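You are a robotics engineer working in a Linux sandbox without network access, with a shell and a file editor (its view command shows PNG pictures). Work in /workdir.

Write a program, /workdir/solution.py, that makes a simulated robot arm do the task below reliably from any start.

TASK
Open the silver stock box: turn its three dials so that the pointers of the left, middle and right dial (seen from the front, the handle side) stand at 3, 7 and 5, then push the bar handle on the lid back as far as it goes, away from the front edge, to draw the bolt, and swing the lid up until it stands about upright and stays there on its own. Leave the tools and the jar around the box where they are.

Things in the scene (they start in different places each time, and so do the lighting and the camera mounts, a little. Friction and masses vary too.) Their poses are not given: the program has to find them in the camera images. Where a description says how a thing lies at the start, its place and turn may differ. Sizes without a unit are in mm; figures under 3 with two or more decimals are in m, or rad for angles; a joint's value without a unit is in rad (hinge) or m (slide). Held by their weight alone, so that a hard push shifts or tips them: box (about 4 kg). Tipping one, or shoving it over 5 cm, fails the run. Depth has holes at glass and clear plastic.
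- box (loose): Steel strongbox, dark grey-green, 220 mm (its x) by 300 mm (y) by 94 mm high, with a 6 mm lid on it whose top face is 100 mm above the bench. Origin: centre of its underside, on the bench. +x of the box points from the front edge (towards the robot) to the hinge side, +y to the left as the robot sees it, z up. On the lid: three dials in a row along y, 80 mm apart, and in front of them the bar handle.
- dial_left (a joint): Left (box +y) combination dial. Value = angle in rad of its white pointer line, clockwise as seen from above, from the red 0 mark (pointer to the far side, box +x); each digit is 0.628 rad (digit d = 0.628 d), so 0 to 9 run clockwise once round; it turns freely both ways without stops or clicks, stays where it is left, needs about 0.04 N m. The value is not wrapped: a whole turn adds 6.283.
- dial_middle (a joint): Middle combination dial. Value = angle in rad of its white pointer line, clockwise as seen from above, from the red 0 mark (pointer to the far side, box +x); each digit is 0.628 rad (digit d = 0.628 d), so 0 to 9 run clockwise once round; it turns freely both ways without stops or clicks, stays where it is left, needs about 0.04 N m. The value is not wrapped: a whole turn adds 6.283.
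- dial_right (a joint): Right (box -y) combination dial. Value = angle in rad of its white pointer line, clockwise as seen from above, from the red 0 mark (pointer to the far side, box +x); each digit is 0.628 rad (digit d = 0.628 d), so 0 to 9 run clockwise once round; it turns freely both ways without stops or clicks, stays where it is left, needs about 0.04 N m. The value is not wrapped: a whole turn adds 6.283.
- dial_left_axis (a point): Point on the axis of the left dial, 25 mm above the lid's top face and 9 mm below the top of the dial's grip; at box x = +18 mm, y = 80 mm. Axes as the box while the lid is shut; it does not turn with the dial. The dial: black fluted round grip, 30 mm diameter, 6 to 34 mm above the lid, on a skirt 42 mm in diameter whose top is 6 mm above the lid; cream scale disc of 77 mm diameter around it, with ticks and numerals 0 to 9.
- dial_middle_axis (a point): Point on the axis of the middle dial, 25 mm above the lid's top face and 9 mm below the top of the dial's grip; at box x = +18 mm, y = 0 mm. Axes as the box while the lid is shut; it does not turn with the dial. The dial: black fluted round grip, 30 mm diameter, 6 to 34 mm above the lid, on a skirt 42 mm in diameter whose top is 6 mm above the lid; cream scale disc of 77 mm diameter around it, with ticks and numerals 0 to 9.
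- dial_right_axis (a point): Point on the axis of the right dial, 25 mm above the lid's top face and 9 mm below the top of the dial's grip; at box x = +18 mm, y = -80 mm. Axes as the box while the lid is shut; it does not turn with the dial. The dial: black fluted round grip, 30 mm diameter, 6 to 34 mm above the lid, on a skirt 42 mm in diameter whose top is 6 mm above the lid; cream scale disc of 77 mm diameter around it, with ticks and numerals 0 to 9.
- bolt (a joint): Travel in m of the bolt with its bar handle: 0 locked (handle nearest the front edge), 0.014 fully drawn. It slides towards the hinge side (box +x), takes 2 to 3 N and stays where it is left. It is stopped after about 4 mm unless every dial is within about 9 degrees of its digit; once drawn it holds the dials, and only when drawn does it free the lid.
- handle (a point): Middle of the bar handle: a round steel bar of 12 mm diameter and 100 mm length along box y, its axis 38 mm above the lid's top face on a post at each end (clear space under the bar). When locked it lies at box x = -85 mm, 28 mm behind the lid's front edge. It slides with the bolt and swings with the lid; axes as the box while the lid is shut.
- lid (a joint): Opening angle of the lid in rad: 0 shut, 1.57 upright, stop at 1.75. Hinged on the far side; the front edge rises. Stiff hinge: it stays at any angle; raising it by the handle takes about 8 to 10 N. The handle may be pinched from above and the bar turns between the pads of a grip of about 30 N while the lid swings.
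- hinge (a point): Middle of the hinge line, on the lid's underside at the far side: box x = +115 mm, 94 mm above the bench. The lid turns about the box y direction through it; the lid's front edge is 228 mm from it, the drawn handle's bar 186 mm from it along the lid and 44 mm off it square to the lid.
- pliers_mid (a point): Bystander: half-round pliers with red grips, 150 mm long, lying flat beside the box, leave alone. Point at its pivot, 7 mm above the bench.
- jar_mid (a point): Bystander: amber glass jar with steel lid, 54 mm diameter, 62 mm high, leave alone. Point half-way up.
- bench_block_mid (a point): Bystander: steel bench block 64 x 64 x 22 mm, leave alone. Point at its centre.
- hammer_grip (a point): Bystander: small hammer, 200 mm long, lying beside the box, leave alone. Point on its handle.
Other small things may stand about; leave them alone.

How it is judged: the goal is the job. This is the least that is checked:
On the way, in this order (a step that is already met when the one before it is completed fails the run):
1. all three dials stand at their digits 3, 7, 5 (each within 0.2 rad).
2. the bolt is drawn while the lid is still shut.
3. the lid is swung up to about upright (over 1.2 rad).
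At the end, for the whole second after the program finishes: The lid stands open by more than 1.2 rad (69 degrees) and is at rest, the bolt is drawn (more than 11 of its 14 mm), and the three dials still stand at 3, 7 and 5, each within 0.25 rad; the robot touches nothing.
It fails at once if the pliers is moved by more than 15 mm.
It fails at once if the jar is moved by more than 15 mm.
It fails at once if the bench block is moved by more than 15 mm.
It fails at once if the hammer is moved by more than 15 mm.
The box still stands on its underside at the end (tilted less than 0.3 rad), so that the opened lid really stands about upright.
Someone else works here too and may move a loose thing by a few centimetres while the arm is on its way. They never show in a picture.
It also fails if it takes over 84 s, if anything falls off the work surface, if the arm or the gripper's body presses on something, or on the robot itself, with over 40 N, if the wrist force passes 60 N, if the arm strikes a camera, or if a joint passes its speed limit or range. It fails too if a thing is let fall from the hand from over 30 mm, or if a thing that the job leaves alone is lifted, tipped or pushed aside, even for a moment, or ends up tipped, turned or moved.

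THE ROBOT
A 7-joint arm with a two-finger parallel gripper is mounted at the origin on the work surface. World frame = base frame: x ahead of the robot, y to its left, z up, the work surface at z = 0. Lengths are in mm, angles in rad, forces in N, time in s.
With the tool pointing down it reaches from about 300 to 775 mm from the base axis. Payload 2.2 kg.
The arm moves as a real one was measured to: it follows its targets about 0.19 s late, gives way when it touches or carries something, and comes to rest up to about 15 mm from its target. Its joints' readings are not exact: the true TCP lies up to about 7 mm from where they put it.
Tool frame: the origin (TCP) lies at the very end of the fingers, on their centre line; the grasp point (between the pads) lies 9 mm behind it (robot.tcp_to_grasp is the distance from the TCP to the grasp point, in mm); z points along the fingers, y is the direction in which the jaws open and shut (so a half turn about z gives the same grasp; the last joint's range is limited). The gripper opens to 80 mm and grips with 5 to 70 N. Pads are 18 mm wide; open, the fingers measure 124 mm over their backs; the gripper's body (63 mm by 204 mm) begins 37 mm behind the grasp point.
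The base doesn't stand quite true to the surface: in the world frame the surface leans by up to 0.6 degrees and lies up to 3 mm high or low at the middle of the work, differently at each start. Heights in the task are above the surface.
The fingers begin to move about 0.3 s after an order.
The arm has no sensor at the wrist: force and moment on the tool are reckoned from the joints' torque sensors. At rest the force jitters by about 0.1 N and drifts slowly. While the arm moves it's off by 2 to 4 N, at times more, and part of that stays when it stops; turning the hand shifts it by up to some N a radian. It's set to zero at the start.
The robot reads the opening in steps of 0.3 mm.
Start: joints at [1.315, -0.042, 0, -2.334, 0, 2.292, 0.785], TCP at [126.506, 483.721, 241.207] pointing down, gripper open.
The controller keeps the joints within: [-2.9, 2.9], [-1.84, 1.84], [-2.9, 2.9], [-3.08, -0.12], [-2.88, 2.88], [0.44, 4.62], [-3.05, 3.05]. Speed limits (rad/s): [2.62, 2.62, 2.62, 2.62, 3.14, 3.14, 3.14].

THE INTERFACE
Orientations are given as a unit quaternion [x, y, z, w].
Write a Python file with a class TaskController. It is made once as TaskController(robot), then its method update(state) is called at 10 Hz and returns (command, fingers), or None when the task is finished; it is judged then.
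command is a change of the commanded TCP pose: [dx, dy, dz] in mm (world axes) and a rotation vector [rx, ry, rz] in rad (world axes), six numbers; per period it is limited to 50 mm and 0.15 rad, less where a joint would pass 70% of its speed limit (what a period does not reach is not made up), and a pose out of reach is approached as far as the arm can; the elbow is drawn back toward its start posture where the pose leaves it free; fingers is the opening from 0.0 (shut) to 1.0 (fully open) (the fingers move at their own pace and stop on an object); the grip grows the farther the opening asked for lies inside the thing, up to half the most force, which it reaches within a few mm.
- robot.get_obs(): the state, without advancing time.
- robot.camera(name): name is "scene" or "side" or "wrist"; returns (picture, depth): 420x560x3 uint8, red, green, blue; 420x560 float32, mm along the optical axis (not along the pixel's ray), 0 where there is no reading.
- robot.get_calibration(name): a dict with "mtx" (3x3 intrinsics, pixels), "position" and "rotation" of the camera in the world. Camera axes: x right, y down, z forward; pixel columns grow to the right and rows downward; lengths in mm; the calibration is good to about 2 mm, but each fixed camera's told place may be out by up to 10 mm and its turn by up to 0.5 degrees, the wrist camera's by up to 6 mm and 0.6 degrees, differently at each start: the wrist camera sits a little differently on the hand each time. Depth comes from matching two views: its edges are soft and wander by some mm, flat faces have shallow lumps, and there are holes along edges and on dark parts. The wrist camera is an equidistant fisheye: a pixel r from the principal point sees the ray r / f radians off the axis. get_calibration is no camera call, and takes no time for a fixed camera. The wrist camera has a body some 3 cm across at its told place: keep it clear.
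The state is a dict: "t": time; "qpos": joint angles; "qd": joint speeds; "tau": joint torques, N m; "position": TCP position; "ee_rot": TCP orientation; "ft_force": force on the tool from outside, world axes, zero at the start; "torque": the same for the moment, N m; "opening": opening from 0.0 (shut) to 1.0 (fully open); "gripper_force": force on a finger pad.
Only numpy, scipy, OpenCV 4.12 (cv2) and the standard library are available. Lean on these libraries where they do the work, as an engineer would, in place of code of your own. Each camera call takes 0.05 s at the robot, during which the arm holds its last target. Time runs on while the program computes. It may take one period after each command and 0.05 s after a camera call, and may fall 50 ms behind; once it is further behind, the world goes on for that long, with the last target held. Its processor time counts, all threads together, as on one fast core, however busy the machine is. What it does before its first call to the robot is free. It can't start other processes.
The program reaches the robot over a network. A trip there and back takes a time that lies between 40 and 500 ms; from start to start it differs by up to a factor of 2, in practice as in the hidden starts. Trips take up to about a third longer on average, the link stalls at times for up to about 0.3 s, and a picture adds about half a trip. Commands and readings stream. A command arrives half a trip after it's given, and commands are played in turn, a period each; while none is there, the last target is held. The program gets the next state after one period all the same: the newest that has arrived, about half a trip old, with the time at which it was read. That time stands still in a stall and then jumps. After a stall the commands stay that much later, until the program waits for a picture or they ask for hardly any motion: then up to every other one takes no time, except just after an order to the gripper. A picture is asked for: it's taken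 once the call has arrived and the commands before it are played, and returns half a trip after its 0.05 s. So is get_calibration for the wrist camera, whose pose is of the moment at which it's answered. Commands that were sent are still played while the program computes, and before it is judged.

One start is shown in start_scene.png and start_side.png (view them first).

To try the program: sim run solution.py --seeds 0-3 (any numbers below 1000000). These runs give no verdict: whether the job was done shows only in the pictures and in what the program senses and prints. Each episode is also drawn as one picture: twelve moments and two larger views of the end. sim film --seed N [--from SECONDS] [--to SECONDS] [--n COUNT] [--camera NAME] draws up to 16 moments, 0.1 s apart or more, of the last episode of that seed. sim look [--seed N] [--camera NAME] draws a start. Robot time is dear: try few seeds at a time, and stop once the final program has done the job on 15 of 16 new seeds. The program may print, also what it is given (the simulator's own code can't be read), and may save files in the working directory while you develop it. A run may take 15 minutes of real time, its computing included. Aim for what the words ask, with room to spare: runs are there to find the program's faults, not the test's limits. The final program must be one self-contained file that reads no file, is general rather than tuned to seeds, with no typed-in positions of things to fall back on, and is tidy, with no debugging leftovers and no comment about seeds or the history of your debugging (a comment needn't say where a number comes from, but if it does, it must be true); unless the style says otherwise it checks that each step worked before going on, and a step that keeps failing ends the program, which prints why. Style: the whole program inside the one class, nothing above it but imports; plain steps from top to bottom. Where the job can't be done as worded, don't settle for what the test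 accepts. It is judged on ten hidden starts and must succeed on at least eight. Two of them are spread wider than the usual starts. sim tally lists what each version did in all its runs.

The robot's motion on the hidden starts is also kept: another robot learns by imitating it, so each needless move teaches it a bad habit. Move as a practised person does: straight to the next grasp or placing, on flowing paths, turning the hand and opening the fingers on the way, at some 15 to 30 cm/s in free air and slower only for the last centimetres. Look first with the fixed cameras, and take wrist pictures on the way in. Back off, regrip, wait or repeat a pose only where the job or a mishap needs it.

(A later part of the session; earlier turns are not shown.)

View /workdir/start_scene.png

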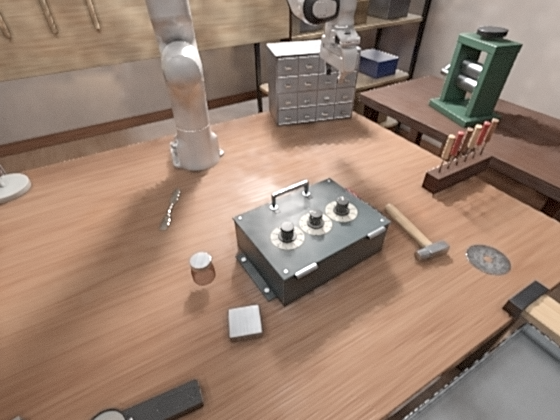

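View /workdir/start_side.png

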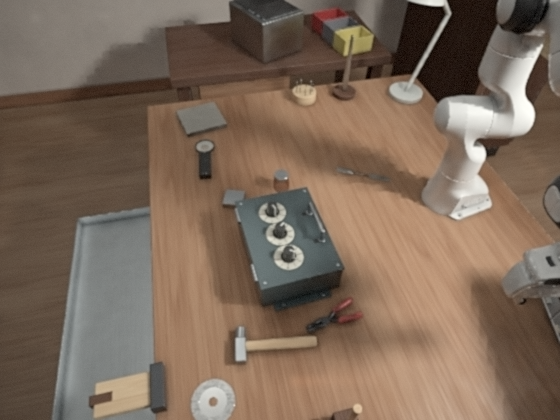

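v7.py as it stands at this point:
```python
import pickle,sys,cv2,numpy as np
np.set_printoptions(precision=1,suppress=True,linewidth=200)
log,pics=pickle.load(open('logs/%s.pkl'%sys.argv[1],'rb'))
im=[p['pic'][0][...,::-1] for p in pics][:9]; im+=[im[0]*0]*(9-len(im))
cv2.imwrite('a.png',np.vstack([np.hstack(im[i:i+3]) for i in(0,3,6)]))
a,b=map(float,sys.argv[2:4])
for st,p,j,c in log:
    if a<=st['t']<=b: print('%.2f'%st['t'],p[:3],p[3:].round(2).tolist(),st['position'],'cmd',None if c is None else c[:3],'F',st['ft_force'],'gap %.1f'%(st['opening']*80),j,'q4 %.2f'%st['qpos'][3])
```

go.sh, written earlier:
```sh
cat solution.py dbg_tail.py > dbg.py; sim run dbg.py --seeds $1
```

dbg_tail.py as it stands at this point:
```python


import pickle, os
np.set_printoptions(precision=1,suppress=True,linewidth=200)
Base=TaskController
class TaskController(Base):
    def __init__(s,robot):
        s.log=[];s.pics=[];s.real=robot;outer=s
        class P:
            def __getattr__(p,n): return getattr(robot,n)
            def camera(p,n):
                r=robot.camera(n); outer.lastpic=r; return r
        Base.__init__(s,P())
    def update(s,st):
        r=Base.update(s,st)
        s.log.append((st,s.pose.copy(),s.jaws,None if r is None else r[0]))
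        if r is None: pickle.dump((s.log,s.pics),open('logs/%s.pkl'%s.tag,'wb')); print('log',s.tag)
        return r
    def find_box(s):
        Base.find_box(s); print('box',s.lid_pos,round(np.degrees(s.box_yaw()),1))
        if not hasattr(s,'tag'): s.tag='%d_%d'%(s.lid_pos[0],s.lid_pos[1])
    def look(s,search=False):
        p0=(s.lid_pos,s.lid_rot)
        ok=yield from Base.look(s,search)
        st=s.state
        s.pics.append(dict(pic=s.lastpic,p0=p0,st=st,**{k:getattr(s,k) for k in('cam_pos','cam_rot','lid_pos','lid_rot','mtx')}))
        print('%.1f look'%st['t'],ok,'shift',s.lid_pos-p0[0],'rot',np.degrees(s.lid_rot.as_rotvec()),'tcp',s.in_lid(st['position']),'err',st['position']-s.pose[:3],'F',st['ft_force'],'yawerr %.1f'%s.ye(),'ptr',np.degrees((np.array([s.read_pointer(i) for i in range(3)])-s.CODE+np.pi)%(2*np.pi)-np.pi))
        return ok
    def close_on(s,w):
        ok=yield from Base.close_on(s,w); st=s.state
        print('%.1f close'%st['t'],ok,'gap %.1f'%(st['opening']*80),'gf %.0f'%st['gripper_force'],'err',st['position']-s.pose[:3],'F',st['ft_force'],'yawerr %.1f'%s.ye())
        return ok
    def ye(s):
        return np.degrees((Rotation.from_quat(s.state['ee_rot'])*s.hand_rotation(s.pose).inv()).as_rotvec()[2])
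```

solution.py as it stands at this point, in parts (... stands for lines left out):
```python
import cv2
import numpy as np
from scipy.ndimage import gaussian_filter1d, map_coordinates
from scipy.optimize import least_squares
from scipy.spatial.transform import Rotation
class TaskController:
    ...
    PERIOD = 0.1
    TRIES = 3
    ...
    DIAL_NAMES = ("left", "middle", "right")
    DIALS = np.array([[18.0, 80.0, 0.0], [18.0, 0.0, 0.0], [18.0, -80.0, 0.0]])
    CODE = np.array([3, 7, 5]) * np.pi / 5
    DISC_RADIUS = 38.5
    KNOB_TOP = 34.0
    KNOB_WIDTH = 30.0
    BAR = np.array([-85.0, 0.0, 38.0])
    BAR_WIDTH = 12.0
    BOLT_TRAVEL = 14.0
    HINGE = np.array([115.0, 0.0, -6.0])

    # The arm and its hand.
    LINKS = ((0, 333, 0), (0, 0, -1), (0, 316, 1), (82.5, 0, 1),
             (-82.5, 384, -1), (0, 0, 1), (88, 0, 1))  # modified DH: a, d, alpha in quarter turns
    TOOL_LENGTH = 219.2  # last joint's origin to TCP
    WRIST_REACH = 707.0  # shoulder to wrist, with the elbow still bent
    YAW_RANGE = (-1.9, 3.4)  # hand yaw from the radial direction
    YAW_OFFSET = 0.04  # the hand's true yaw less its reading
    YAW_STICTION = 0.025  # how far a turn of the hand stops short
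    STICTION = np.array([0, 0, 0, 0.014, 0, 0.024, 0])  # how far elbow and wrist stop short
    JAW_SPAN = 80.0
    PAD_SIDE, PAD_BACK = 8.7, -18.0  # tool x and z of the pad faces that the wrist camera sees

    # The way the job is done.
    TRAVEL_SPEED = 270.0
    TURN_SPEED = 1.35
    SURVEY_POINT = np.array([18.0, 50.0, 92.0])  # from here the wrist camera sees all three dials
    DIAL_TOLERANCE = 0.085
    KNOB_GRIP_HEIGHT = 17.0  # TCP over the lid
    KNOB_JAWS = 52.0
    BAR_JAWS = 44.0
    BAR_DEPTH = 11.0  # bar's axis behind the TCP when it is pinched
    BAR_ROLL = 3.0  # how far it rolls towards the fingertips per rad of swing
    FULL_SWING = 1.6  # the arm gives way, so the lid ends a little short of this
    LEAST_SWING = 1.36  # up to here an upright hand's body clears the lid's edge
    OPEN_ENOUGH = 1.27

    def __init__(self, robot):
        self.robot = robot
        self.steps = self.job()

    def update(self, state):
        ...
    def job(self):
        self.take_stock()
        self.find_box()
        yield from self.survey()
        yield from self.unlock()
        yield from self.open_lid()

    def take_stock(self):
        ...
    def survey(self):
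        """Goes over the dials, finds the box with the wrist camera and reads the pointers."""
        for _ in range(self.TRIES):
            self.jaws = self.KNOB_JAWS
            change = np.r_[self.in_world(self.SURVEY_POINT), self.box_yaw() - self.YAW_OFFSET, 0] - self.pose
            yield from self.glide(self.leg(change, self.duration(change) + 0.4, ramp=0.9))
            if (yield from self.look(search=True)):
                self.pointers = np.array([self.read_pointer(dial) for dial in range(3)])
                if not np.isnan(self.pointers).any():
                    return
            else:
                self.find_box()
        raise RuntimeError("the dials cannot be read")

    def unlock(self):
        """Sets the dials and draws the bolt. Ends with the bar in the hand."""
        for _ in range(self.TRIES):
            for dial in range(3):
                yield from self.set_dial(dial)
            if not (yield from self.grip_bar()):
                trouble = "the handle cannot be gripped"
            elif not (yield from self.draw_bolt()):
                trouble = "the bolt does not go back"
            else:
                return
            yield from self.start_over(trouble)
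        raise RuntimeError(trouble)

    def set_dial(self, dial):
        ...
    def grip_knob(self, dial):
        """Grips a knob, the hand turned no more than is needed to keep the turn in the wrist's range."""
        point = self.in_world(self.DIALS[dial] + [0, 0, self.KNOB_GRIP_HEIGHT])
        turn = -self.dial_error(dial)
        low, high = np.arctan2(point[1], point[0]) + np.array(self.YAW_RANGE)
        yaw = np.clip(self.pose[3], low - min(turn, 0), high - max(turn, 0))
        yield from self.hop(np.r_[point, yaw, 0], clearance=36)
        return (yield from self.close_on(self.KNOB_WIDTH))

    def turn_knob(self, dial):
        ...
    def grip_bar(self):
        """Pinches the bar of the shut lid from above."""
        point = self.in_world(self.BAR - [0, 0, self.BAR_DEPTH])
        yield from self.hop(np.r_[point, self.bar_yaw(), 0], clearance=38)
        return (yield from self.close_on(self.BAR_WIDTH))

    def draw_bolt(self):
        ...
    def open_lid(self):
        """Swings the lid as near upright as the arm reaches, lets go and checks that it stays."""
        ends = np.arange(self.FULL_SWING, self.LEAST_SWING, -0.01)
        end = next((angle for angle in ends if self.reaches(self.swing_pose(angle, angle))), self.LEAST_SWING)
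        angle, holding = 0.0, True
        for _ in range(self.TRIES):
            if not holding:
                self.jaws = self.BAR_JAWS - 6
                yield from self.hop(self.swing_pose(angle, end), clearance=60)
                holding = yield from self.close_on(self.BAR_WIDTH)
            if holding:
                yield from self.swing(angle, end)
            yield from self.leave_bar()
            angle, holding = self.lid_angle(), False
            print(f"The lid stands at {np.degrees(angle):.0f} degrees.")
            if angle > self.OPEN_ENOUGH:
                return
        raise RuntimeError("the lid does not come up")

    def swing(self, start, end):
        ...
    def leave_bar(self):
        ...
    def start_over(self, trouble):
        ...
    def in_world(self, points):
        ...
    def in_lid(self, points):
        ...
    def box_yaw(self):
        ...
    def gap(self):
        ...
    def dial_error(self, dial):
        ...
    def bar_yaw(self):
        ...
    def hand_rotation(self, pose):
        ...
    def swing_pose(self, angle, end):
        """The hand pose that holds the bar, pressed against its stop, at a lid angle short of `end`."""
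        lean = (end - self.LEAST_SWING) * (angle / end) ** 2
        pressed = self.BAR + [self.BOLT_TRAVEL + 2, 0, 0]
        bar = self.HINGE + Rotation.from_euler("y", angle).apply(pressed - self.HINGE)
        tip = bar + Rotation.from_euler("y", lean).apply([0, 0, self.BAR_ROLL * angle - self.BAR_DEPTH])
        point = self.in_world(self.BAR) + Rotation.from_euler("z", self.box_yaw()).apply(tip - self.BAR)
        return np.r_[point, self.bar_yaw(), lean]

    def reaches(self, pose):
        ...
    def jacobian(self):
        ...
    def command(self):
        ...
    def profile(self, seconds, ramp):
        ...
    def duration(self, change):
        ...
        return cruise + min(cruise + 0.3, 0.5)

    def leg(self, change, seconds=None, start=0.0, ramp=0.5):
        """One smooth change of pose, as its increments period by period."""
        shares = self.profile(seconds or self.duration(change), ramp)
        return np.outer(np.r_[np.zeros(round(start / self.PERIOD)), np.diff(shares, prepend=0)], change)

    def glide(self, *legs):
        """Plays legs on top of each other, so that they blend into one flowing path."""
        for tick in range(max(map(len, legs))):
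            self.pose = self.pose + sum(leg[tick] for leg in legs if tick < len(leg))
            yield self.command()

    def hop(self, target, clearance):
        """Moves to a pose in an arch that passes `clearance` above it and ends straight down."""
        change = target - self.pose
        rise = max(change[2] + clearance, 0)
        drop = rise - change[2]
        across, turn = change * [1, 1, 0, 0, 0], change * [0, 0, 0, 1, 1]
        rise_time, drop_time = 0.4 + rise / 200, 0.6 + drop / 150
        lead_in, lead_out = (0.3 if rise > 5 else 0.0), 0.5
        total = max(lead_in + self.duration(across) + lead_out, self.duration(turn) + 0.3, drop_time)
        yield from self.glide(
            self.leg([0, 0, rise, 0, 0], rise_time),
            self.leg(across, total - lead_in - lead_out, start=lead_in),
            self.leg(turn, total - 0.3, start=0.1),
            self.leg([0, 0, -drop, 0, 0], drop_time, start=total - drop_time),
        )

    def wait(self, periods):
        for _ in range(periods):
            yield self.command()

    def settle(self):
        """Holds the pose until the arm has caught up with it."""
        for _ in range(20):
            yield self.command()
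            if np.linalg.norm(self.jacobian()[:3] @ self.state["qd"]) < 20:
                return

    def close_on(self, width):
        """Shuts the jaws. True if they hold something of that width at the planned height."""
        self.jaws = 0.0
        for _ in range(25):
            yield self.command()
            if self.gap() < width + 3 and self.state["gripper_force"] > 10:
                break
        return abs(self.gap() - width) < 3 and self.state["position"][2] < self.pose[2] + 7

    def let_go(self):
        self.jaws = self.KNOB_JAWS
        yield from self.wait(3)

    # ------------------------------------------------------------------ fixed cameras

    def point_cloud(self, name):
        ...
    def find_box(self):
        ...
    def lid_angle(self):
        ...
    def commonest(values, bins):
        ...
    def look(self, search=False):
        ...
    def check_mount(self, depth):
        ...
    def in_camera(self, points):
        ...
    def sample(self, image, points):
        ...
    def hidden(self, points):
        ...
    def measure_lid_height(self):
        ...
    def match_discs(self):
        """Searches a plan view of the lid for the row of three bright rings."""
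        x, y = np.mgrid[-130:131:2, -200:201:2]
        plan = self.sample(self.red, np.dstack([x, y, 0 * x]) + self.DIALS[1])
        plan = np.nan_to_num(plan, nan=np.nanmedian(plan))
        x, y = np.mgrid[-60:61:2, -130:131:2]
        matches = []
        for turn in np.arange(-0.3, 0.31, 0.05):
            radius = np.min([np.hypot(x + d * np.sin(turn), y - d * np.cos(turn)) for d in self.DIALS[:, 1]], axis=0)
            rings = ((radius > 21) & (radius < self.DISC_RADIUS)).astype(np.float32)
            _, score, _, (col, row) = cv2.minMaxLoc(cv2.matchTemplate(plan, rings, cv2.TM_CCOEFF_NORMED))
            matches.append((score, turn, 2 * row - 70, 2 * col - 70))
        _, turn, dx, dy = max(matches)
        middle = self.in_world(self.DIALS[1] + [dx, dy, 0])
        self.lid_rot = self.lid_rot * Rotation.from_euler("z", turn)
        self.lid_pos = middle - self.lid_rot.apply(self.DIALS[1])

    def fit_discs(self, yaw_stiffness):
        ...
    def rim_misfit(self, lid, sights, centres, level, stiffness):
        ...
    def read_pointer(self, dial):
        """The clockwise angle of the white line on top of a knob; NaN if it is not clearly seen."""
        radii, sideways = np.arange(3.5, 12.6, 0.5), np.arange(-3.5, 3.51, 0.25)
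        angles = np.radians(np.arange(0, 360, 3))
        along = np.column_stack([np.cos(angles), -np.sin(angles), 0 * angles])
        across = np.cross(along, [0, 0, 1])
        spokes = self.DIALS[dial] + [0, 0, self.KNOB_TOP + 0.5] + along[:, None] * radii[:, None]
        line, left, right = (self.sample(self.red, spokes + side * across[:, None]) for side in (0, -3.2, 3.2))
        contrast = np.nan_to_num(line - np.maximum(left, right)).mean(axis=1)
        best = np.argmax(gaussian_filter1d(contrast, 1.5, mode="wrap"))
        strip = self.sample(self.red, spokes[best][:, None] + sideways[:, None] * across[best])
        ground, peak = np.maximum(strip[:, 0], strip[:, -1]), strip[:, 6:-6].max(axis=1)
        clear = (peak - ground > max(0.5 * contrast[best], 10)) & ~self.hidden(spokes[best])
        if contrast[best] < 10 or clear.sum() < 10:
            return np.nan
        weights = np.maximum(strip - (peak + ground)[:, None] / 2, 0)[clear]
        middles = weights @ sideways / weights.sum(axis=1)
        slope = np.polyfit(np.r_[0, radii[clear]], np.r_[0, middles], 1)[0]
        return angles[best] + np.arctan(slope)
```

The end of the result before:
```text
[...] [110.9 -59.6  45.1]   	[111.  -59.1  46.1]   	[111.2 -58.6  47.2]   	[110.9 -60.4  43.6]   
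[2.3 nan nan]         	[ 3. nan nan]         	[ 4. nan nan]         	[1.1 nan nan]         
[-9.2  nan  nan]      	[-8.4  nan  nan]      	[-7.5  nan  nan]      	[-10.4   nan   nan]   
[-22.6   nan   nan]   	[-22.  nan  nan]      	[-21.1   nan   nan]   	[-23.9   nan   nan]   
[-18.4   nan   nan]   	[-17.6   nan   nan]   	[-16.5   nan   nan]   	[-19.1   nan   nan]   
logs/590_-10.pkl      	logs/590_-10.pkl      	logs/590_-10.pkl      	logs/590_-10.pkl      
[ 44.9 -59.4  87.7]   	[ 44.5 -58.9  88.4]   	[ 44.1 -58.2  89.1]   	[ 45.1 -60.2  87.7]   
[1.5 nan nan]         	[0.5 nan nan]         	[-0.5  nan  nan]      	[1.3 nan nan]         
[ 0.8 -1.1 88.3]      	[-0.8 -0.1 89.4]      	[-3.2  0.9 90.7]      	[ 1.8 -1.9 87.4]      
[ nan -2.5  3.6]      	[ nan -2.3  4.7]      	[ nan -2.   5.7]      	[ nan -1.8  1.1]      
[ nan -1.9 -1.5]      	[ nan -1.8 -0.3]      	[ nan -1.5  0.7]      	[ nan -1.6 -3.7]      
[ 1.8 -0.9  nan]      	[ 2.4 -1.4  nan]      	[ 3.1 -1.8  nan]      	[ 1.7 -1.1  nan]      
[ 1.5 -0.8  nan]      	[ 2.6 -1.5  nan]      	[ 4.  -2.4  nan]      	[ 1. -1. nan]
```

```bash
cd /workdir; python3 - <<'E'
s=open('solution.py').read()
def rep(a,b):
    global s
    assert s.count(a)==1,a
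    s=s.replace(a,b)
rep("self.KNOB_TOP + 0.5","self.KNOB_TOP")
rep("np.r_[0, radii[clear]], np.r_[0, middles]","radii[clear], middles")
rep("WRIST_REACH = 707.0","WRIST_REACH = 710.0")
rep("    LEAST_SWING = 1.36  # up to here an upright hand's body clears the lid's edge\n","    LEAST_SWING = 1.33\n    LEAN_FROM = 1.41  # the hand leans by any swing beyond this, to keep its body off the lid's edge\n")
rep("lean = (end - self.LEAST_SWING) *","lean = max(end - self.LEAN_FROM, 0) *")
rep('''        for _ in range(self.TRIES):
            self.jaws = self.KNOB_JAWS
            change = np.r_[self.in_world(self.SURVEY_POINT), self.box_yaw() - self.YAW_OFFSET, 0] - self.pose
''','''        self.jaws = self.KNOB_JAWS
        for viewpoint in self.VIEWPOINTS:
            change = np.r_[self.in_world(viewpoint), self.box_yaw() - self.YAW_OFFSET, 0] - self.pose
''')
rep('''            else:
                self.find_box()
''','')
rep("    SURVEY_POINT = np.array([18.0, 50.0, 92.0])  # from here the wrist camera sees all three dials\n","    VIEWPOINTS = np.array([[18, 50, 92], [5, 25, 105], [30, 0, 150]])  # TCP places that show all dials\n")
rep("np.mgrid[-130:131:2, -200:201:2]","np.mgrid[-140:141:2, -220:221:2]")
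rep("2 * row - 70, 2 * col - 70","2 * row - 80, 2 * col - 90")
rep('''        yield from self.hop(np.r_[point, yaw, 0], clearance=36)
        return (yield from self.close_on(self.KNOB_WIDTH))
''','''        return (yield from self.pinch(np.r_[point, yaw, 0], self.KNOB_WIDTH, clearance=36))
''')
rep('''        yield from self.hop(np.r_[point, self.bar_yaw(), 0], clearance=38)
        return (yield from self.close_on(self.BAR_WIDTH))
''','''        return (yield from self.pinch(np.r_[point, self.bar_yaw(), 0], self.BAR_WIDTH, clearance=38))
''')
rep('''                self.jaws = self.BAR_JAWS - 6
                yield from self.hop(self.swing_pose(angle, end), clearance=60)
                holding = yield from self.close_on(self.BAR_WIDTH)
''','''                holding = yield from self.pinch(self.swing_pose(angle, end), self.BAR_WIDTH, clearance=60)
''')
rep('''    def glide(self, *legs):
        """Plays legs on top of each other, so that they blend into one flowing path."""
        for tick in range(max(map(len, legs))):
''','''    def glide(self, *legs, jaws_at=()):
        """Plays legs on top of each other as one flowing path; `jaws_at` holds (seconds, opening) orders."""
        for tick in range(max(map(len, legs))):
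            for seconds, opening in jaws_at:
                if tick == round(seconds / self.PERIOD):
                    self.jaws = opening
''')
rep('''    def hop(self, target, clearance):
        """Moves to a pose in an arch that passes `clearance` above it and ends straight down."""
''','''    def pinch(self, target, width, clearance):
        """Arches over to a pose, `clearance` above it, comes straight down and shuts the jaws.

        True if they then hold something of that width at the planned height.
        """
''')
rep('''start=total - drop_time),
        )
''','''start=total - drop_time),
            jaws_at=((lead_in + 0.2, width + 2 * self.JAW_ROOM), (total - self.JAW_DELAY, 0.0)),
        )
        for _ in range(25):
            yield self.command()
            if self.gap() < width + 3 and self.state["gripper_force"] > 10:
                break
        return abs(self.gap() - width) < 3 and self.state["position"][2] < self.pose[2] + 7
''')
a=s.index("    def close_on");b=s.index("    def let_go")
s=s[:a]+s[b:]
rep("        self.jaws = self.KNOB_JAWS\n        yield from self.wait(3)","        self.jaws = self.KNOB_WIDTH + 2 * self.JAW_ROOM\n        yield from self.wait(1)")
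rep("self.jaws = self.KNOB_JAWS","self.jaws = self.KNOB_WIDTH + 2 * self.JAW_ROOM")
rep("    KNOB_JAWS = 52.0\n    BAR_JAWS = 44.0\n","    JAW_ROOM = 12.0  # on each side of a thing, on the way down to it\n")
rep("    JAW_SPAN = 80.0\n","    JAW_SPAN = 80.0\n    JAW_DELAY = 0.3\n")
open('solution.py','w').write(s)
s=open('dbg_tail.py').read()
s=s.replace("def close_on(s,w):","def pinch(s,t,w,clearance):").replace("Base.close_on(s,w)","Base.pinch(s,t,w,clearance)")
open('dbg_tail.py','w').write(s)
E
mkdir -p old; mv logs/* old/; sh go.sh 4,8-12
```

```text
seed 4: ran (24.85 s)
  peaks (forces smoothed over 0.04 s; joint_speed as a share of its limit): {'wrist_N': 11.44, 'joint_speed': 0.39}
  printed:
    box [581.1 107.3  93.6] -11.0
    3.6 look True shift [ 1.7  0.1 14.3] rot [ -0.2   0.6 -11.6] tcp [15.9 48.6 82.1] err [ 0.5 -0.9  4. ] F [3.7 3.8 0.5] yawerr 0.9 ptr [111.1 -60.8  44.6]
    5.2 close True gap 29.0 gf 35 err [ 0.  -0.7 -2.2] F [1.5 5.2 1.7] yawerr 0.4
    7.7 look True shift [ 0.  -1.1 -1.1] rot [ -0.2   0.1 -11.6] tcp [18.1 80.  15.2] err [-0.  -1.1 -2.7] F [ 1.7 -0.4 -2.3] yawerr -1.3 ptr [-0.7  nan  nan]
    9.8 close True gap 29.0 gf 35 err [ 0.1 -1.4 -1.1] F [ 2.5 -1.   1.8] yawerr -0.4
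    11.5 look True shift [-0.4  0.   0. ] rot [ -0.5   0.2 -11.6] tcp [17.6 -1.  16.2] err [-1.  -0.8 -0.8] F [-1.9  4.2  1.2] yawerr 1.4 ptr [-0.5 -0.7  nan]
    13.6 close True gap 29.0 gf 35 err [ 0.   0.1 -1.2] F [1.3 1.3 1.4] yawerr -0.7
    15.1 look True shift [-0.9 -0.5 -1. ] rot [ -0.2   0.6 -11.6] tcp [ 18.3 -79.3  17.1] err [-0.3 -0.  -1.3] F [ 1.7 -1.2  0.1] yawerr -1.5 ptr [ nan -0.8 -1.9]
    17.4 close True gap 10.9 gf 35 err [ 0.3 -2.  -0.9] F [ 0.6 -0.6  1. ] yawerr 0.6
    18.4 look True shift [1.  1.5 0.5] rot [ -0.6  -0.4 -11.5] tcp [-70.3  -3.9  27.1] err [-4.4 -1.3 -0.6] F [-0.9 -0.7 -1.6] yawerr -0.1 ptr [-1.2 -0.6  nan]
    The lid stands at 85 degrees.
    log 581_107
seed 8: ran (24.94 s, 0.06 s of it while the program computed)
  peaks (forces smoothed over 0.04 s; joint_speed as a share of its limit): {'wrist_N': 10.89, 'joint_speed': 0.38}
  printed:
    box [509.3  96.2 107. ] 13.2
    3.7 look True shift [ 7.2  2.6 -1.4] rot [-0.7  0.6 12.7] tcp [ 17.4  46.7 103. ] err [8.7 0.5 8.9] F [-1.3  4.3 -0.8] yawerr 0.9 ptr [ 47.4 -84.2  57. ]
    5.2 close True gap 29.0 gf 35 err [ 0.5  0.9 -0.8] F [-2.1  7.5  1.2] yawerr 0.9
    6.8 look True shift [ 0.   1.2 -0.7] rot [-0.5 -0.1 12.7] tcp [18.4 80.4 16.2] err [ 0.1  1.6 -1.1] F [-3.8 -0.   3.2] yawerr -1.4 ptr [0.5 nan nan]
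    8.9 close True gap 29.0 gf 35 err [-0.9 -2.  -1.4] F [-2.9 -0.4  2.7] yawerr -0.6
    10.9 look True shift [-0.3 -0.9 -0.6] rot [-0.7  0.4 12.6] tcp [16.7  0.8 16.6] err [-1.6 -0.4 -1.2] F [ 1.8  7.9 -1.3] yawerr 1.4 ptr [ nan -1.1 57. ]
    13.2 close True gap 29.0 gf 35 err [ 0.2 -0.2 -1.5] F [-2.6  5.3  1.8] yawerr -0.7
    15.1 look True shift [-0.  -0.7 -1.4] rot [-0.6  0.2 12.7] tcp [ 18.1 -79.9  16.9] err [ 0.1 -0.5 -1.6] F [-1.1  2.7 -2.7] yawerr -1.4 ptr [ nan  0.1 -1.7]
    17.4 close True gap 10.9 gf 35 err [ 0.3 -0.9 -0.7] F [1.2 1.2 1.5] yawerr -0.7
    18.5 look True shift [-0.   1.2  1.2] rot [-0.3 -0.9 12.7] tcp [-70.5  -2.1  26.8] err [-4.4 -2.1 -0.4] F [-0.3  0.  -2.5] yawerr -0.5 ptr [-0.1 -0.9  nan]
    The lid stands at 88 degrees.
    log 509_96
seed 9: ran (25.76 s)
  peaks (forces smoothed over 0.04 s; joint_speed as a share of its limit): {'wrist_N': 11.34, 'joint_speed': 0.41}
  printed:
    box [589.9  54.7  84.7] -19.3
    3.9 look True shift [-1.1 -8.7 19.4] rot [ -0.5   0.2 -19.5] tcp [16.4 57.9 77. ] err [ 0.6 -0.2  3.9] F [-1.8 -2.7 -2. ] yawerr 0.9 ptr [ 60.8 -99.1  83. ]
    5.3 close True gap 29.0 gf 35 err [-1.4 -0.2 -2.5] F [-3.7 -1.1  0.1] yawerr 0.4
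    7.1 look True shift [-0.5 -0.6 -1.1] rot [ -0.2   0.1 -19.5] tcp [17.5 79.5 14.7] err [-1.2 -1.  -2.9] F [-0.8 -2.5 -3.3] yawerr -1.3 ptr [0.1 nan nan]
    9.2 close True gap 29.0 gf 35 err [-0.7 -1.1 -1.1] F [-2.4 -0.5  2.4] yawerr -0.3
    11.3 look True shift [ 0.1 -0.2  0.3] rot [ -1.    0.1 -19.6] tcp [17.   0.6 16. ] err [-0.6  0.8 -0.7] F [-2.3  0.6 -1.6] yawerr 1.4 ptr [ nan  0.2 83.1]
    13.6 close True gap 29.0 gf 35 err [-0.8  0.9 -1.8] F [-5.7 -1.5  1.1] yawerr -0.6
    15.6 look True shift [-0.6 -0.5 -1. ] rot [ -0.3  -0.2 -19.5] tcp [ 17.4 -80.9  16.9] err [-1.4 -1.4 -2.1] F [-1.  -3.4 -3.2] yawerr -1.3 ptr [ nan  1.  -0.4]
    18.0 close True gap 10.9 gf 35 err [ 0.4 -0.7 -0.8] F [-1.6 -1.4  3.3] yawerr -0.6
    19.1 look True shift [0.8 1.2 0.7] rot [ -0.3  -0.6 -19.5] tcp [-70.5  -2.1  26.1] err [-4.3  0.7 -0.7] F [-4.1  0.5 -1.7] yawerr -0.4 ptr [-0.4  1.5  nan]
    The lid stands at 84 degrees.
    log 589_54
seed 10: ran (27.12 s)
  peaks (forces smoothed over 0.04 s; joint_speed as a share of its limit): {'wrist_N': 11.17, 'joint_speed': 0.4}
  printed:
    box [526.2 -36.2 101.3] -17.2
    4.0 look True shift [  0.7 -13.4   5. ] rot [  0.2   0.7 -17.8] tcp [14.  62.5 91.1] err [ 2.3 -1.1  3.9] F [2.5 0.8 0.7] yawerr 1.0 ptr [103.7 -90.  115.1]
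    5.7 close True gap 29.3 gf 12 err [ 0.8 -1.2  0.4] F [ 1.1  3.1 -1. ] yawerr 0.8
    8.2 look True shift [-0.1 -0.5 -1.2] rot [  0.3   0.3 -17.8] tcp [18.1 80.6 17.9] err [0.1 0.  0.1] F [-2.3 -0.4  0.9] yawerr -1.4 ptr [0.1 nan nan]
    10.3 close True gap 29.0 gf 35 err [-0.2 -1.  -1.1] F [-2.   0.1  4.2] yawerr -0.3
    12.4 look True shift [ 0.1 -0.3  0.5] rot [  0.    0.5 -17.9] tcp [17.6 -0.3 15.7] err [-0.3 -0.4 -0.8] F [0.7 1.1 0. ] yawerr 1.4 ptr [  0.1  -1.6 115.2]
    14.6 close True gap 29.0 gf 35 err [-0.6 -0.6 -1.3] F [ 1.5  7.5 -0.7] yawerr -0.7
    17.1 look True shift [-1.4 -0.4 -1.7] rot [ -0.9   0.2 -17.8] tcp [ 18.8 -80.5  15.8] err [-0.6 -0.9 -1.5] F [ 0.4 -2.7 -0.3] yawerr -1.4 ptr [ nan  0.  -1.1]
    19.4 close True gap 10.9 gf 35 err [ 0.4 -2.2 -0.6] F [-1.8 -0.   3.5] yawerr 0.6
    20.5 look True shift [1.  1.4 0.6] rot [ -0.2  -0.2 -17.7] tcp [-70.3  -3.3  26.2] err [-4.3 -0.8 -0.5] F [-4.5  0.1 -0.1] yawerr 0.1 ptr [-0.4  0.4  nan]
    The lid stands at 88 degrees.
    log 526_-36
seed 11: ran (25.12 s, 0.24 s of it while the program computed)
  peaks (forces smoothed over 0.04 s; joint_speed as a share of its limit): {'wrist_N': 11.96, 'joint_speed': 0.4}
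  printed:
    box [516.9  63.1 103. ] -32.4
    3.6 look True shift [-8.5 -2.1 -0.5] rot [ -0.7   0.2 -32.4] tcp [25.9 54.8 96.9] err [ 1.4 -1.4  3.8] F [-0.6  1.2  0.4] yawerr 1.0 ptr [ 51.3 -70.   73.4]
    5.4 close True gap 29.0 gf 35 err [ 1.3 -0.1 -1.5] F [-2.   0.5  3.7] yawerr 0.9
    7.2 look True shift [ 1.   0.2 -0.5] rot [ -0.4  -0.2 -32.4] tcp [18.3 80.7 15.3] err [ 1.5  0.7 -1.7] F [ 0.9  2.4 -1.8] yawerr -1.3 ptr [-0.9  nan  nan]
    9.3 close True gap 29.0 gf 35 err [-1.  -0.2 -0.7] F [-3.9  1.1  4.2] yawerr -0.3
    11.1 look True shift [-0.6  0.2 -1.1] rot [ -0.8   0.1 -32.4] tcp [17.5  0.2 17.7] err [-0.8  0.7 -0.5] F [ 0.2  1.8 -0.3] yawerr 1.4 ptr [ 2.9 -0.1 73.4]
    13.3 close True gap 29.0 gf 35 err [-1.2  1.  -1.2] F [-1.2  5.3  1.1] yawerr -0.7
    15.1 look True shift [-0.4 -0.3 -1.2] rot [  0.1  -0.2 -32.3] tcp [ 17.4 -81.3  18.2] err [-1.7 -1.3 -1.3] F [-1.5 -0.7  0.4] yawerr -1.4 ptr [ nan  0.8 -0.1]
    17.5 close True gap 10.9 gf 35 err [-0.6 -0.8 -0.9] F [-0.9 -2.1  0.4] yawerr -1.0
    18.5 look True shift [1.  1.1 1.7] rot [ -0.7  -1.5 -32.3] tcp [-70.7  -2.7  26.3] err [-4.8  1.8 -0.7] F [-3.3 -0.5 -2. ] yawerr -0.7 ptr [-0.5  0.7  nan]
    The lid stands at 88 degrees.
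    log 516_63
seed 12: ran (25.36 s, 0.07 s of it while the program computed)
  peaks (forces smoothed over 0.04 s; joint_speed as a share of its limit): {'wrist_N': 12.16, 'joint_speed': 0.51}
  printed:
    box [572.7 205.9 102.3] -7.5
    3.5 look True shift [-0.3 -5.   3.5] rot [-0.2  0.1 -9. ] tcp [16.2 54.  93.2] err [ 0.  -1.1  4.5] F [-1.8  1.   0.4] yawerr 0.9 ptr [111.2 -40.1 107.5]
    5.0 close True gap 29.0 gf 35 err [-1.1 -0.  -2.7] F [-0.2  2.2  1. ] yawerr 0.4
    7.4 look True shift [-0.4 -0.6 -1.4] rot [ 0.1  0.1 -9. ] tcp [17.8 80.  14.8] err [-0.7 -0.6 -3.2] F [-2.8 -0.7 -0. ] yawerr -1.2 ptr [-1.1  nan  nan]
    9.5 close True gap 29.0 gf 35 err [ 0.4 -1.6 -1.2] F [-1.8 -1.9  1.9] yawerr -0.4
    10.9 look True shift [ 0.3 -0.2  0.1] rot [-0.4 -0.2 -9. ] tcp [17.5 -1.3 15.7] err [-0.5 -1.3 -1. ] F [-8.2 -1.7  5.4] yawerr 1.4 ptr [-0.2 -1.   nan]
    13.0 close True gap 29.0 gf 35 err [-0.2 -0.9 -1.1] F [-2.8  1.5  0.2] yawerr -0.5
    15.4 look True shift [-0.  -0.7 -1.7] rot [-1.1 -0.7 -8.9] tcp [ 19.  -80.2  16.1] err [ 0.9 -0.8 -1.5] F [ 2.  -0.8 -2.9] yawerr -1.2 ptr [ nan -0.1 -1. ]
    17.9 close True gap 10.9 gf 35 err [ 0.5 -3.5 -1.1] F [-3.6 -1.3  2.9] yawerr 1.0
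    18.9 look True shift [0.1 0.9 1.5] rot [-0.6 -0.9 -8.8] tcp [-70.8  -4.1  24.6] err [-5.4 -2.6 -1. ] F [-4.2 -0.7 -1.1] yawerr 0.2 ptr [-1.  -0.3  nan]
    The lid stands at 85 degrees.
    log 572_205
seed 4 drawn, picture: /workdir/pics/film_20_4.png
seed 8 drawn, picture: /workdir/pics/film_20_8.png
seed 9 drawn, picture: /workdir/pics/film_20_9.png
seed 10 drawn, picture: /workdir/pics/film_20_10.png
seed 11 drawn, picture: /workdir/pics/film_20_11.png
seed 12 drawn, picture: /workdir/pics/film_20_12.png
6 run
```

```bash
cd /workdir; python3 v7.py 589_54 22 30; echo; python3 v7.py 516_63 21.5 30; echo; python3 v7.py 589_54 15.3 19.3
```

View /workdir/pics/film_20_11.png

```text
22.01 [734.5  -5.7 274.5] [1.19, 0.16] [677.5  10.7 280. ] cmd [ 5.  -1.8 -1. ] F [-7.2  2.1 -4.8] gap 10.9 0.0 q4 -1.36
22.11 [737.5  -6.7 273.8] [1.19, 0.17] [687.8   7.  281.3] cmd [ 2.7 -1.  -0.6] F [-7.8  1.8 -2. ] gap 10.9 0.0 q4 -1.27
22.20 [738.6  -7.1 273.5] [1.19, 0.17] [696.9   3.8 282. ] cmd [ 0.9 -0.4 -0.2] F [-7.   1.9 -2.6] gap 10.9 0.0 q4 -1.18
22.31 [738.7  -7.2 273.5] [1.19, 0.17] [706.5   0.4 282.2] cmd [-0.1 -0.  -0. ] F [-7.4  0.4 -0.9] gap 10.9 0.0 q4 -1.08
22.41 [738.7  -7.2 273.5] [1.19, 0.17] [713.7  -2.1 281.9] cmd [-0.2  0.   0. ] F [-6.7  1.6 -0.1] gap 10.9 0.0 q4 -1.00
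22.51 [738.7  -7.2 273.5] [1.19, 0.17] [719.3  -4.  281.5] cmd [-0.1  0.  -0. ] F [-6.3  1.  -0.3] gap 10.9 0.0 q4 -0.94
22.61 [738.7  -7.2 273.5] [1.19, 0.17] [723.1  -5.3 281.2] cmd [-0.1  0.  -0. ] F [-6.  -0.6  0.1] gap 10.9 0.0 q4 -0.90
22.71 [738.1  -7.1 273.9] [1.19, 0.17] [725.3  -6.  280.9] cmd [-0.9  0.1 -3.6] F [-6.4 -1.   0.4] gap 10.9 28.0 q4 -0.88
22.80 [734.   -6.8 276.1] [1.19, 0.17] [726.4  -6.4 280.8] cmd [-2.1  0.3  0.1] F [-6.5 -1.3  0.3] gap 10.9 28.0 q4 -0.87
22.91 [730.   -6.4 278.3] [1.19, 0.17] [727.   -6.6 280.8] cmd [-2.7  0.3  0.8] F [-6.8 -1.6  0.3] gap 10.9 28.0 q4 -0.86
23.01 [729.3  -6.4 278.7] [1.19, 0.17] [727.   -6.6 280.7] cmd [ 0.1  0.1 -0.5] F [-6.9 -1.5  1.5] gap 10.9 28.0 q4 -0.86
23.11 [729.3  -6.4 279.1] [1.19, 0.17] [727.   -6.6 280.6] cmd [ 0.2 -0.   0.7] F [-6.6 -1.6  2.1] gap 10.9 28.0 q4 -0.86
23.21 [729.3  -6.4 282.4] [1.19, 0.17] [728.6  -6.7 280.4] cmd [-1.5 -0.   6.2] F [-2.9 -2.  -0.1] gap 14.9 28.0 q4 -0.86
23.31 [729.3  -6.4 290.3] [1.19, 0.17] [732.4  -6.8 278. ] cmd [-0.9 -0.   9.6] F [ 0.1  0.1 -0.7] gap 24.1 28.0 q4 -0.87
23.40 [729.3  -6.4 302. ] [1.19, 0.15] [733.8  -6.8 275.3] cmd [-0.6 -0.  13. ] F [-0.7  0.7 -1.9] gap 27.6 28.0 q4 -0.88
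23.51 [729.3  -6.4 315.4] [1.19, 0.11] [733.8  -6.8 274.7] cmd [-0.4 -0.  14.1] F [-0.2  0.5 -2.1] gap 27.9 28.0 q4 -0.88
23.61 [729.3  -6.4 327.1] [1.19, 0.06] [734.1  -6.8 278. ] cmd [-0.3 -0.  12.3] F [-0.5 -0.5 -2.9] gap 27.9 28.0 q4 -0.88
23.71 [729.3  -6.4 335. ] [1.19, 0.02] [734.6  -6.8 285.6] cmd [-0.2  0.   8.1] F [-0.4 -0.9 -3. ] gap 27.9 28.0 q4 -0.88
23.81 [729.3  -6.4 338.3] [1.19, 0.0] [735.2  -6.8 298. ] cmd [-0.2  0.   3.5] F [-1.6 -0.5 -3. ] gap 27.9 28.0 q4 -0.88
23.91 [729.3  -6.4 338.7] [1.19, 0.0] [736.7  -6.5 313.7] cmd [-0.1  0.   0.5] F [-0.7 -0.7 -1. ] gap 27.9 28.0 q4 -0.90
24.01 [729.3  -6.4 338.7] [1.19, 0.0] [738.9  -5.6 328.5] cmd [-0. -0. -0.] F [ 0.8 -2.4 -1.5] gap 27.9 28.0 q4 -0.94
24.11 [729.3  -6.4 338.7] [1.19, 0.0] [738.7  -4.7 339.6] cmd [ 0. -0. -0.] F [ 0.1 -1.4 -2.6] gap 27.9 28.0 q4 -0.99
24.21 [729.3  -6.4 338.7] [1.19, 0.0] [736.1  -3.7 345.4] cmd None F [-0.7 -0.2 -1.7] gap 27.9 28.0 q4 -1.03

21.57 [645.4 -23.6 269.8] [0.97, 0.19] [606.6  -5.  281.2] cmd [ 2.6 -1.6 -0.7] F [-8.2  1.7  2. ] gap 10.9 0.0 q4 -1.72
21.68 [646.4 -24.2 269.5] [0.97, 0.19] [615.  -10.4 281.4] cmd [ 0.9 -0.6 -0.3] F [-7.7  2.2  2.8] gap 10.9 0.0 q4 -1.67
21.77 [646.5 -24.3 269.5] [0.97, 0.19] [622.1 -15.  281.1] cmd [ 0.  -0.1 -0. ] F [-6.4  2.6  4.7] gap 10.9 0.0 q4 -1.63
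21.87 [646.5 -24.3 269.5] [0.97, 0.19] [627.3 -18.3 280.8] cmd [-0.1  0.   0. ] F [-6.9  1.7  3. ] gap 10.9 0.0 q4 -1.60
21.98 [646.5 -24.3 269.5] [0.97, 0.19] [631.3 -20.9 280.3] cmd [-0.  0.  0.] F [-6.8  1.2  4.7] gap 10.9 0.0 q4 -1.58
22.07 [645.9 -24.2 270. ] [0.97, 0.19] [633.3 -22.1 280.1] cmd [-2.   0.2 -1.3] F [-6.1  0.5  4.6] gap 10.9 28.0 q4 -1.57
22.18 [641.9 -23.5 273.2] [0.97, 0.19] [634.2 -22.7 280. ] cmd [-6.5  0.8 -0.4] F [-6.3  0.   4.7] gap 10.9 28.0 q4 -1.57
22.27 [638.  -22.9 276.4] [0.97, 0.19] [634.3 -22.7 279.9] cmd [-5.5  0.7  0.9] F [-5.7  0.1  4.5] gap 10.9 28.0 q4 -1.56
22.29 [637.3 -22.8 276.9] [0.97, 0.19] [634.2 -22.7 279.9] cmd [-1.7  0.2 -1. ] F [-5.6  0.2  4.4] gap 10.9 28.0 q4 -1.56
22.48 [637.3 -22.8 277.3] [0.97, 0.19] [634.2 -22.7 279.9] cmd [-0.4  0.  -0.1] F [-0.5  0.   1.7] gap 12.1 28.0 q4 -1.56
22.57 [637.3 -22.8 280.6] [0.97, 0.19] [634.1 -22.8 278.6] cmd [ 2.3 -0.1  6.6] F [-0.  -0.8  0.5] gap 20.1 28.0 q4 -1.56
22.68 [637.3 -22.8 288.5] [0.97, 0.19] [633.7 -22.7 276.9] cmd [ 1.6 -0.1 10.1] F [ 0.5 -0.7  0.5] gap 27.0 28.0 q4 -1.57
22.77 [637.3 -22.8 300.2] [0.97, 0.17] [633.  -22.5 275.7] cmd [ 1.1 -0.1 13.3] F [ 0.8 -0.2  0.8] gap 27.9 28.0 q4 -1.57
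22.88 [637.3 -22.8 313.6] [0.97, 0.12] [632.9 -22.4 275.5] cmd [ 0.7 -0.  14.3] F [ 1.  -0.5  1. ] gap 27.9 28.0 q4 -1.57
22.98 [637.3 -22.8 325.4] [0.97, 0.07] [633.7 -22.3 276.7] cmd [ 0.4 -0.  12.4] F [ 0.9 -1.2  0.3] gap 27.9 28.0 q4 -1.57
23.07 [637.3 -22.8 333.2] [0.97, 0.02] [636.  -22.2 281.6] cmd [ 0.2 -0.   8.2] F [-0.5 -1.7 -0.7] gap 27.9 28.0 q4 -1.56
23.18 [637.3 -22.8 336.5] [0.97, 0.0] [638.7 -22.  292.9] cmd [ 0.1 -0.   3.6] F [ 0.9 -1.6  0.1] gap 27.9 28.0 q4 -1.55
23.27 [637.3 -22.8 336.9] [0.97, 0.0] [640.6 -22.8 306.6] cmd [ 0.  -0.   0.5] F [-0.6 -1.6 -1. ] gap 27.9 28.0 q4 -1.55
23.38 [637.3 -22.8 336.9] [0.97, 0.0] [644.4 -24.2 324.4] cmd [-0.  -0.1  0. ] F [-0.3  1.2 -0.2] gap 27.9 28.0 q4 -1.56
23.48 [637.3 -22.8 336.9] [0.97, 0.0] [645.4 -24.2 336.8] cmd [ 0.  -0.1 -0. ] F [0.2 0.  1.4] gap 27.9 28.0 q4 -1.58
23.57 [637.3 -22.8 336.9] [0.97, 0.0] [644.1 -23.2 343.1] cmd None F [-0.8  0.1  0.9] gap 27.9 28.0 q4 -1.59

15.35 [578.5 -36.  121.7] [0.43, 0.0] [577.1 -37.4 119.6] cmd [0. 0. 0.] F [-1.1 -2.4 -3.4] gap 29.0 54.0 q4 -2.11
15.66 [578.5 -36.  122.4] [0.43, 0.0] [577.1 -37.4 119.7] cmd [-0.9  0.   0.4] F [-0.7 -3.3 -3.2] gap 29.0 54.0 q4 -2.11
15.77 [578.5 -36.  127.9] [0.43, 0.0] [577.1 -37.4 119.6] cmd [-3.2  0.   4.3] F [-0.8 -3.3 -3.1] gap 29.0 54.0 q4 -2.11
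15.87 [578.5 -36.  138.5] [0.45, 0.0] [577.1 -37.5 119.6] cmd [-1.7 -0.  10.1] F [-0.6 -3.  -3. ] gap 29.0 54.0 q4 -2.11
15.97 [578.1 -35.5 150.2] [0.48, 0.0] [577.1 -37.5 119.6] cmd [-2.   0.6 11. ] F [-1.4 -1.  -1.8] gap 29.9 54.0 q4 -2.11
16.06 [575.2 -30.9 160.8] [0.55, 0.0] [577.2 -36.9 119.8] cmd [-4.1  4.6 10.1] F [-1.3 -1.9 -1.4] gap 36.8 54.0 q4 -2.11
16.17 [568.  -19.9 166.3] [0.62, 0.0] [577.2 -36.6 122.2] cmd [-7.5 11.   5.3] F [-1.9 -1.3 -2.5] gap 47.1 36.0 q4 -2.11
16.27 [556.7  -2.5 167. ] [0.7, 0.0] [575.9 -36.8 128.9] cmd [-8.1 17.3  1.9] F [-1.9 -1.4 -1.4] gap 53.1 36.0 q4 -2.11
16.37 [543.   18.5 167. ] [0.77, 0.0] [574.6 -35.5 139.2] cmd [-11.6  21.    0.7] F [-1.9 -2.9 -0.9] gap 54.0 36.0 q4 -2.11
16.47 [529.3  39.6 167. ] [0.85, 0.0] [573.3 -29.1 149.8] cmd [-12.3  21.    0.4] F [-1.  -2.  -1.2] gap 54.0 36.0 q4 -2.12
16.57 [518.   56.9 166.7] [0.92, 0.0] [568.8 -15.6 156.2] cmd [-10.4  17.3   0. ] F [-0.4 -5.  -2. ] gap 53.4 36.0 q4 -2.14
16.67 [510.9  67.9 164.5] [1.0, 0.0] [558.6   4.4 158.3] cmd [-6.7 11.  -2. ] F [-0.4 -1.6 -0.8] gap 45.7 36.0 q4 -2.17
16.77 [507.9  72.5 159.4] [1.07, 0.0] [546.5  27.7 158.7] cmd [-2.7  4.5 -4.9] F [-0.8 -1.7 -2.3] gap 37.6 36.0 q4 -2.21
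16.87 [507.6  73.  152. ] [1.13, 0.0] [534.1  49.6 158.4] cmd [-0.2  0.5 -7.3] F [ 0.2 -0.2 -1.6] gap 36.2 36.0 q4 -2.25
16.96 [507.6  73.  144. ] [1.17, 0.0] [524.1  64.6 157.9] cmd [ 0.1 -0.  -7.9] F [-1.  -0.8 -0.8] gap 35.9 36.0 q4 -2.28
17.06 [507.6  73.  136.6] [1.19, 0.0] [516.4  73.6 156.2] cmd [ 0.  -0.  -7.3] F [-1.7  0.3 -1.1] gap 35.9 36.0 q4 -2.31
17.09 [507.6  73.  131.5] [1.19, 0.0] [514.7  74.9 155.1] cmd [ 0.  0. -5.] F [-1.6 -1.2 -1.3] gap 35.9 0.0 q4 -2.32
17.26 [507.6  73.  129.3] [1.19, 0.0] [509.5  75.1 148. ] cmd [-0.1 -0.  -2.1] F [-1.2 -1.  -2.1] gap 35.9 0.0 q4 -2.34
17.37 [507.6  73.  129. ] [1.19, 0.0] [507.9  73.9 144. ] cmd [-0.   0.  -0.2] F [-0.  -1.  -0.9] gap 35.9 0.0 q4 -2.35
17.47 [507.6  73.  129. ] [1.19, 0.0] [507.6  73.1 139.9] cmd [-0.   0.   0.1] F [-0.2 -0.   0.8] gap 35.9 0.0 q4 -2.35
17.57 [507.6  73.  129. ] [1.19, 0.0] [507.5  72.5 135.1] cmd [-0.   0.   0.1] F [-0.5 -0.5  0.1] gap 35.9 0.0 q4 -2.36
17.67 [507.6  73.  129. ] [1.19, 0.0] [507.4  72.4 131.1] cmd [-0. -0.  0.] F [-0.7 -0.7  0.3] gap 33.9 0.0 q4 -2.36
17.77 [507.6  73.  129. ] [1.19, 0.0] [507.2  72.5 128.8] cmd [-0. -0.  0.] F [-0.6 -0.3  1.2] gap 25.3 0.0 q4 -2.36
17.87 [507.6  73.  129. ] [1.19, 0.0] [507.2  72.5 128.2] cmd [-0. -0.  0.] F [-1.1 -0.3  0.9] gap 15.5 0.0 q4 -2.36
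17.97 [507.8  73.  129. ] [1.19, 0.0] [507.9  72.4 128.2] cmd [ 0.7 -0.1  0.4] F [-1.6 -1.4  3.3] gap 10.9 0.0 q4 -2.36
18.07 [509.8  72.3 129. ] [1.19, 0.0] [507.9  72.3 128.1] cmd [ 5.1 -0.5  2.8] F [-1.8 -0.6  4.7] gap 10.9 0.0 q4 -2.36
18.17 [514.   70.8 129. ] [1.19, 0.0] [507.9  72.3 128.1] cmd [ 4.1 -1.7  1. ] F [-2.  -0.3  4.7] gap 10.9 0.0 q4 -2.36
18.27 [519.1  69.  129.1] [1.19, 0.0] [507.9  72.3 128.2] cmd [ 5.1 -2.   0.7] F [-2.  -0.2  4.7] gap 10.9 0.0 q4 -2.36
18.37 [523.2  67.5 129.1] [1.19, 0.0] [508.   72.3 128.2] cmd [ 4.1 -1.6  0.4] F [-3.4 -0.1  3.5] gap 10.9 0.0 q4 -2.36
18.46 [525.2  66.8 129.1] [1.19, 0.0] [508.3  72.1 128.3] cmd [ 2.  -0.8  0.3] F [-3.   1.  -0.7] gap 10.9 0.0 q4 -2.35
18.57 [525.5  66.7 129.1] [1.19, 0.0] [509.4  71.7 128.4] cmd [ 0.2 -0.1  0.2] F [-3.   1.4 -1.6] gap 10.9 0.0 q4 -2.35
18.66 [525.5  66.7 129.1] [1.19, 0.0] [512.2  70.7 128.4] cmd [-0.  -0.   0.1] F [-3.   1.7 -3.4] gap 10.9 0.0 q4 -2.34
18.77 [525.5  66.7 129.1] [1.19, 0.0] [516.5  69.2 128.4] cmd [-0.  -0.   0.1] F [-2.7  1.8 -3. ] gap 10.9 0.0 q4 -2.33
18.87 [525.5  66.7 129.2] [1.19, 0.0] [519.9  67.9 128.4] cmd [-0.  -0.   0.2] F [-2.6  1.4 -2.2] gap 10.9 0.0 q4 -2.32
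19.20 [525.8  66.6 130.5] [1.19, 0.0] [521.2  67.4 128.4] cmd [ 0.3 -0.1  1.3] F [-4.   0.6 -1.7] gap 10.9 0.0 q4 -2.31
```

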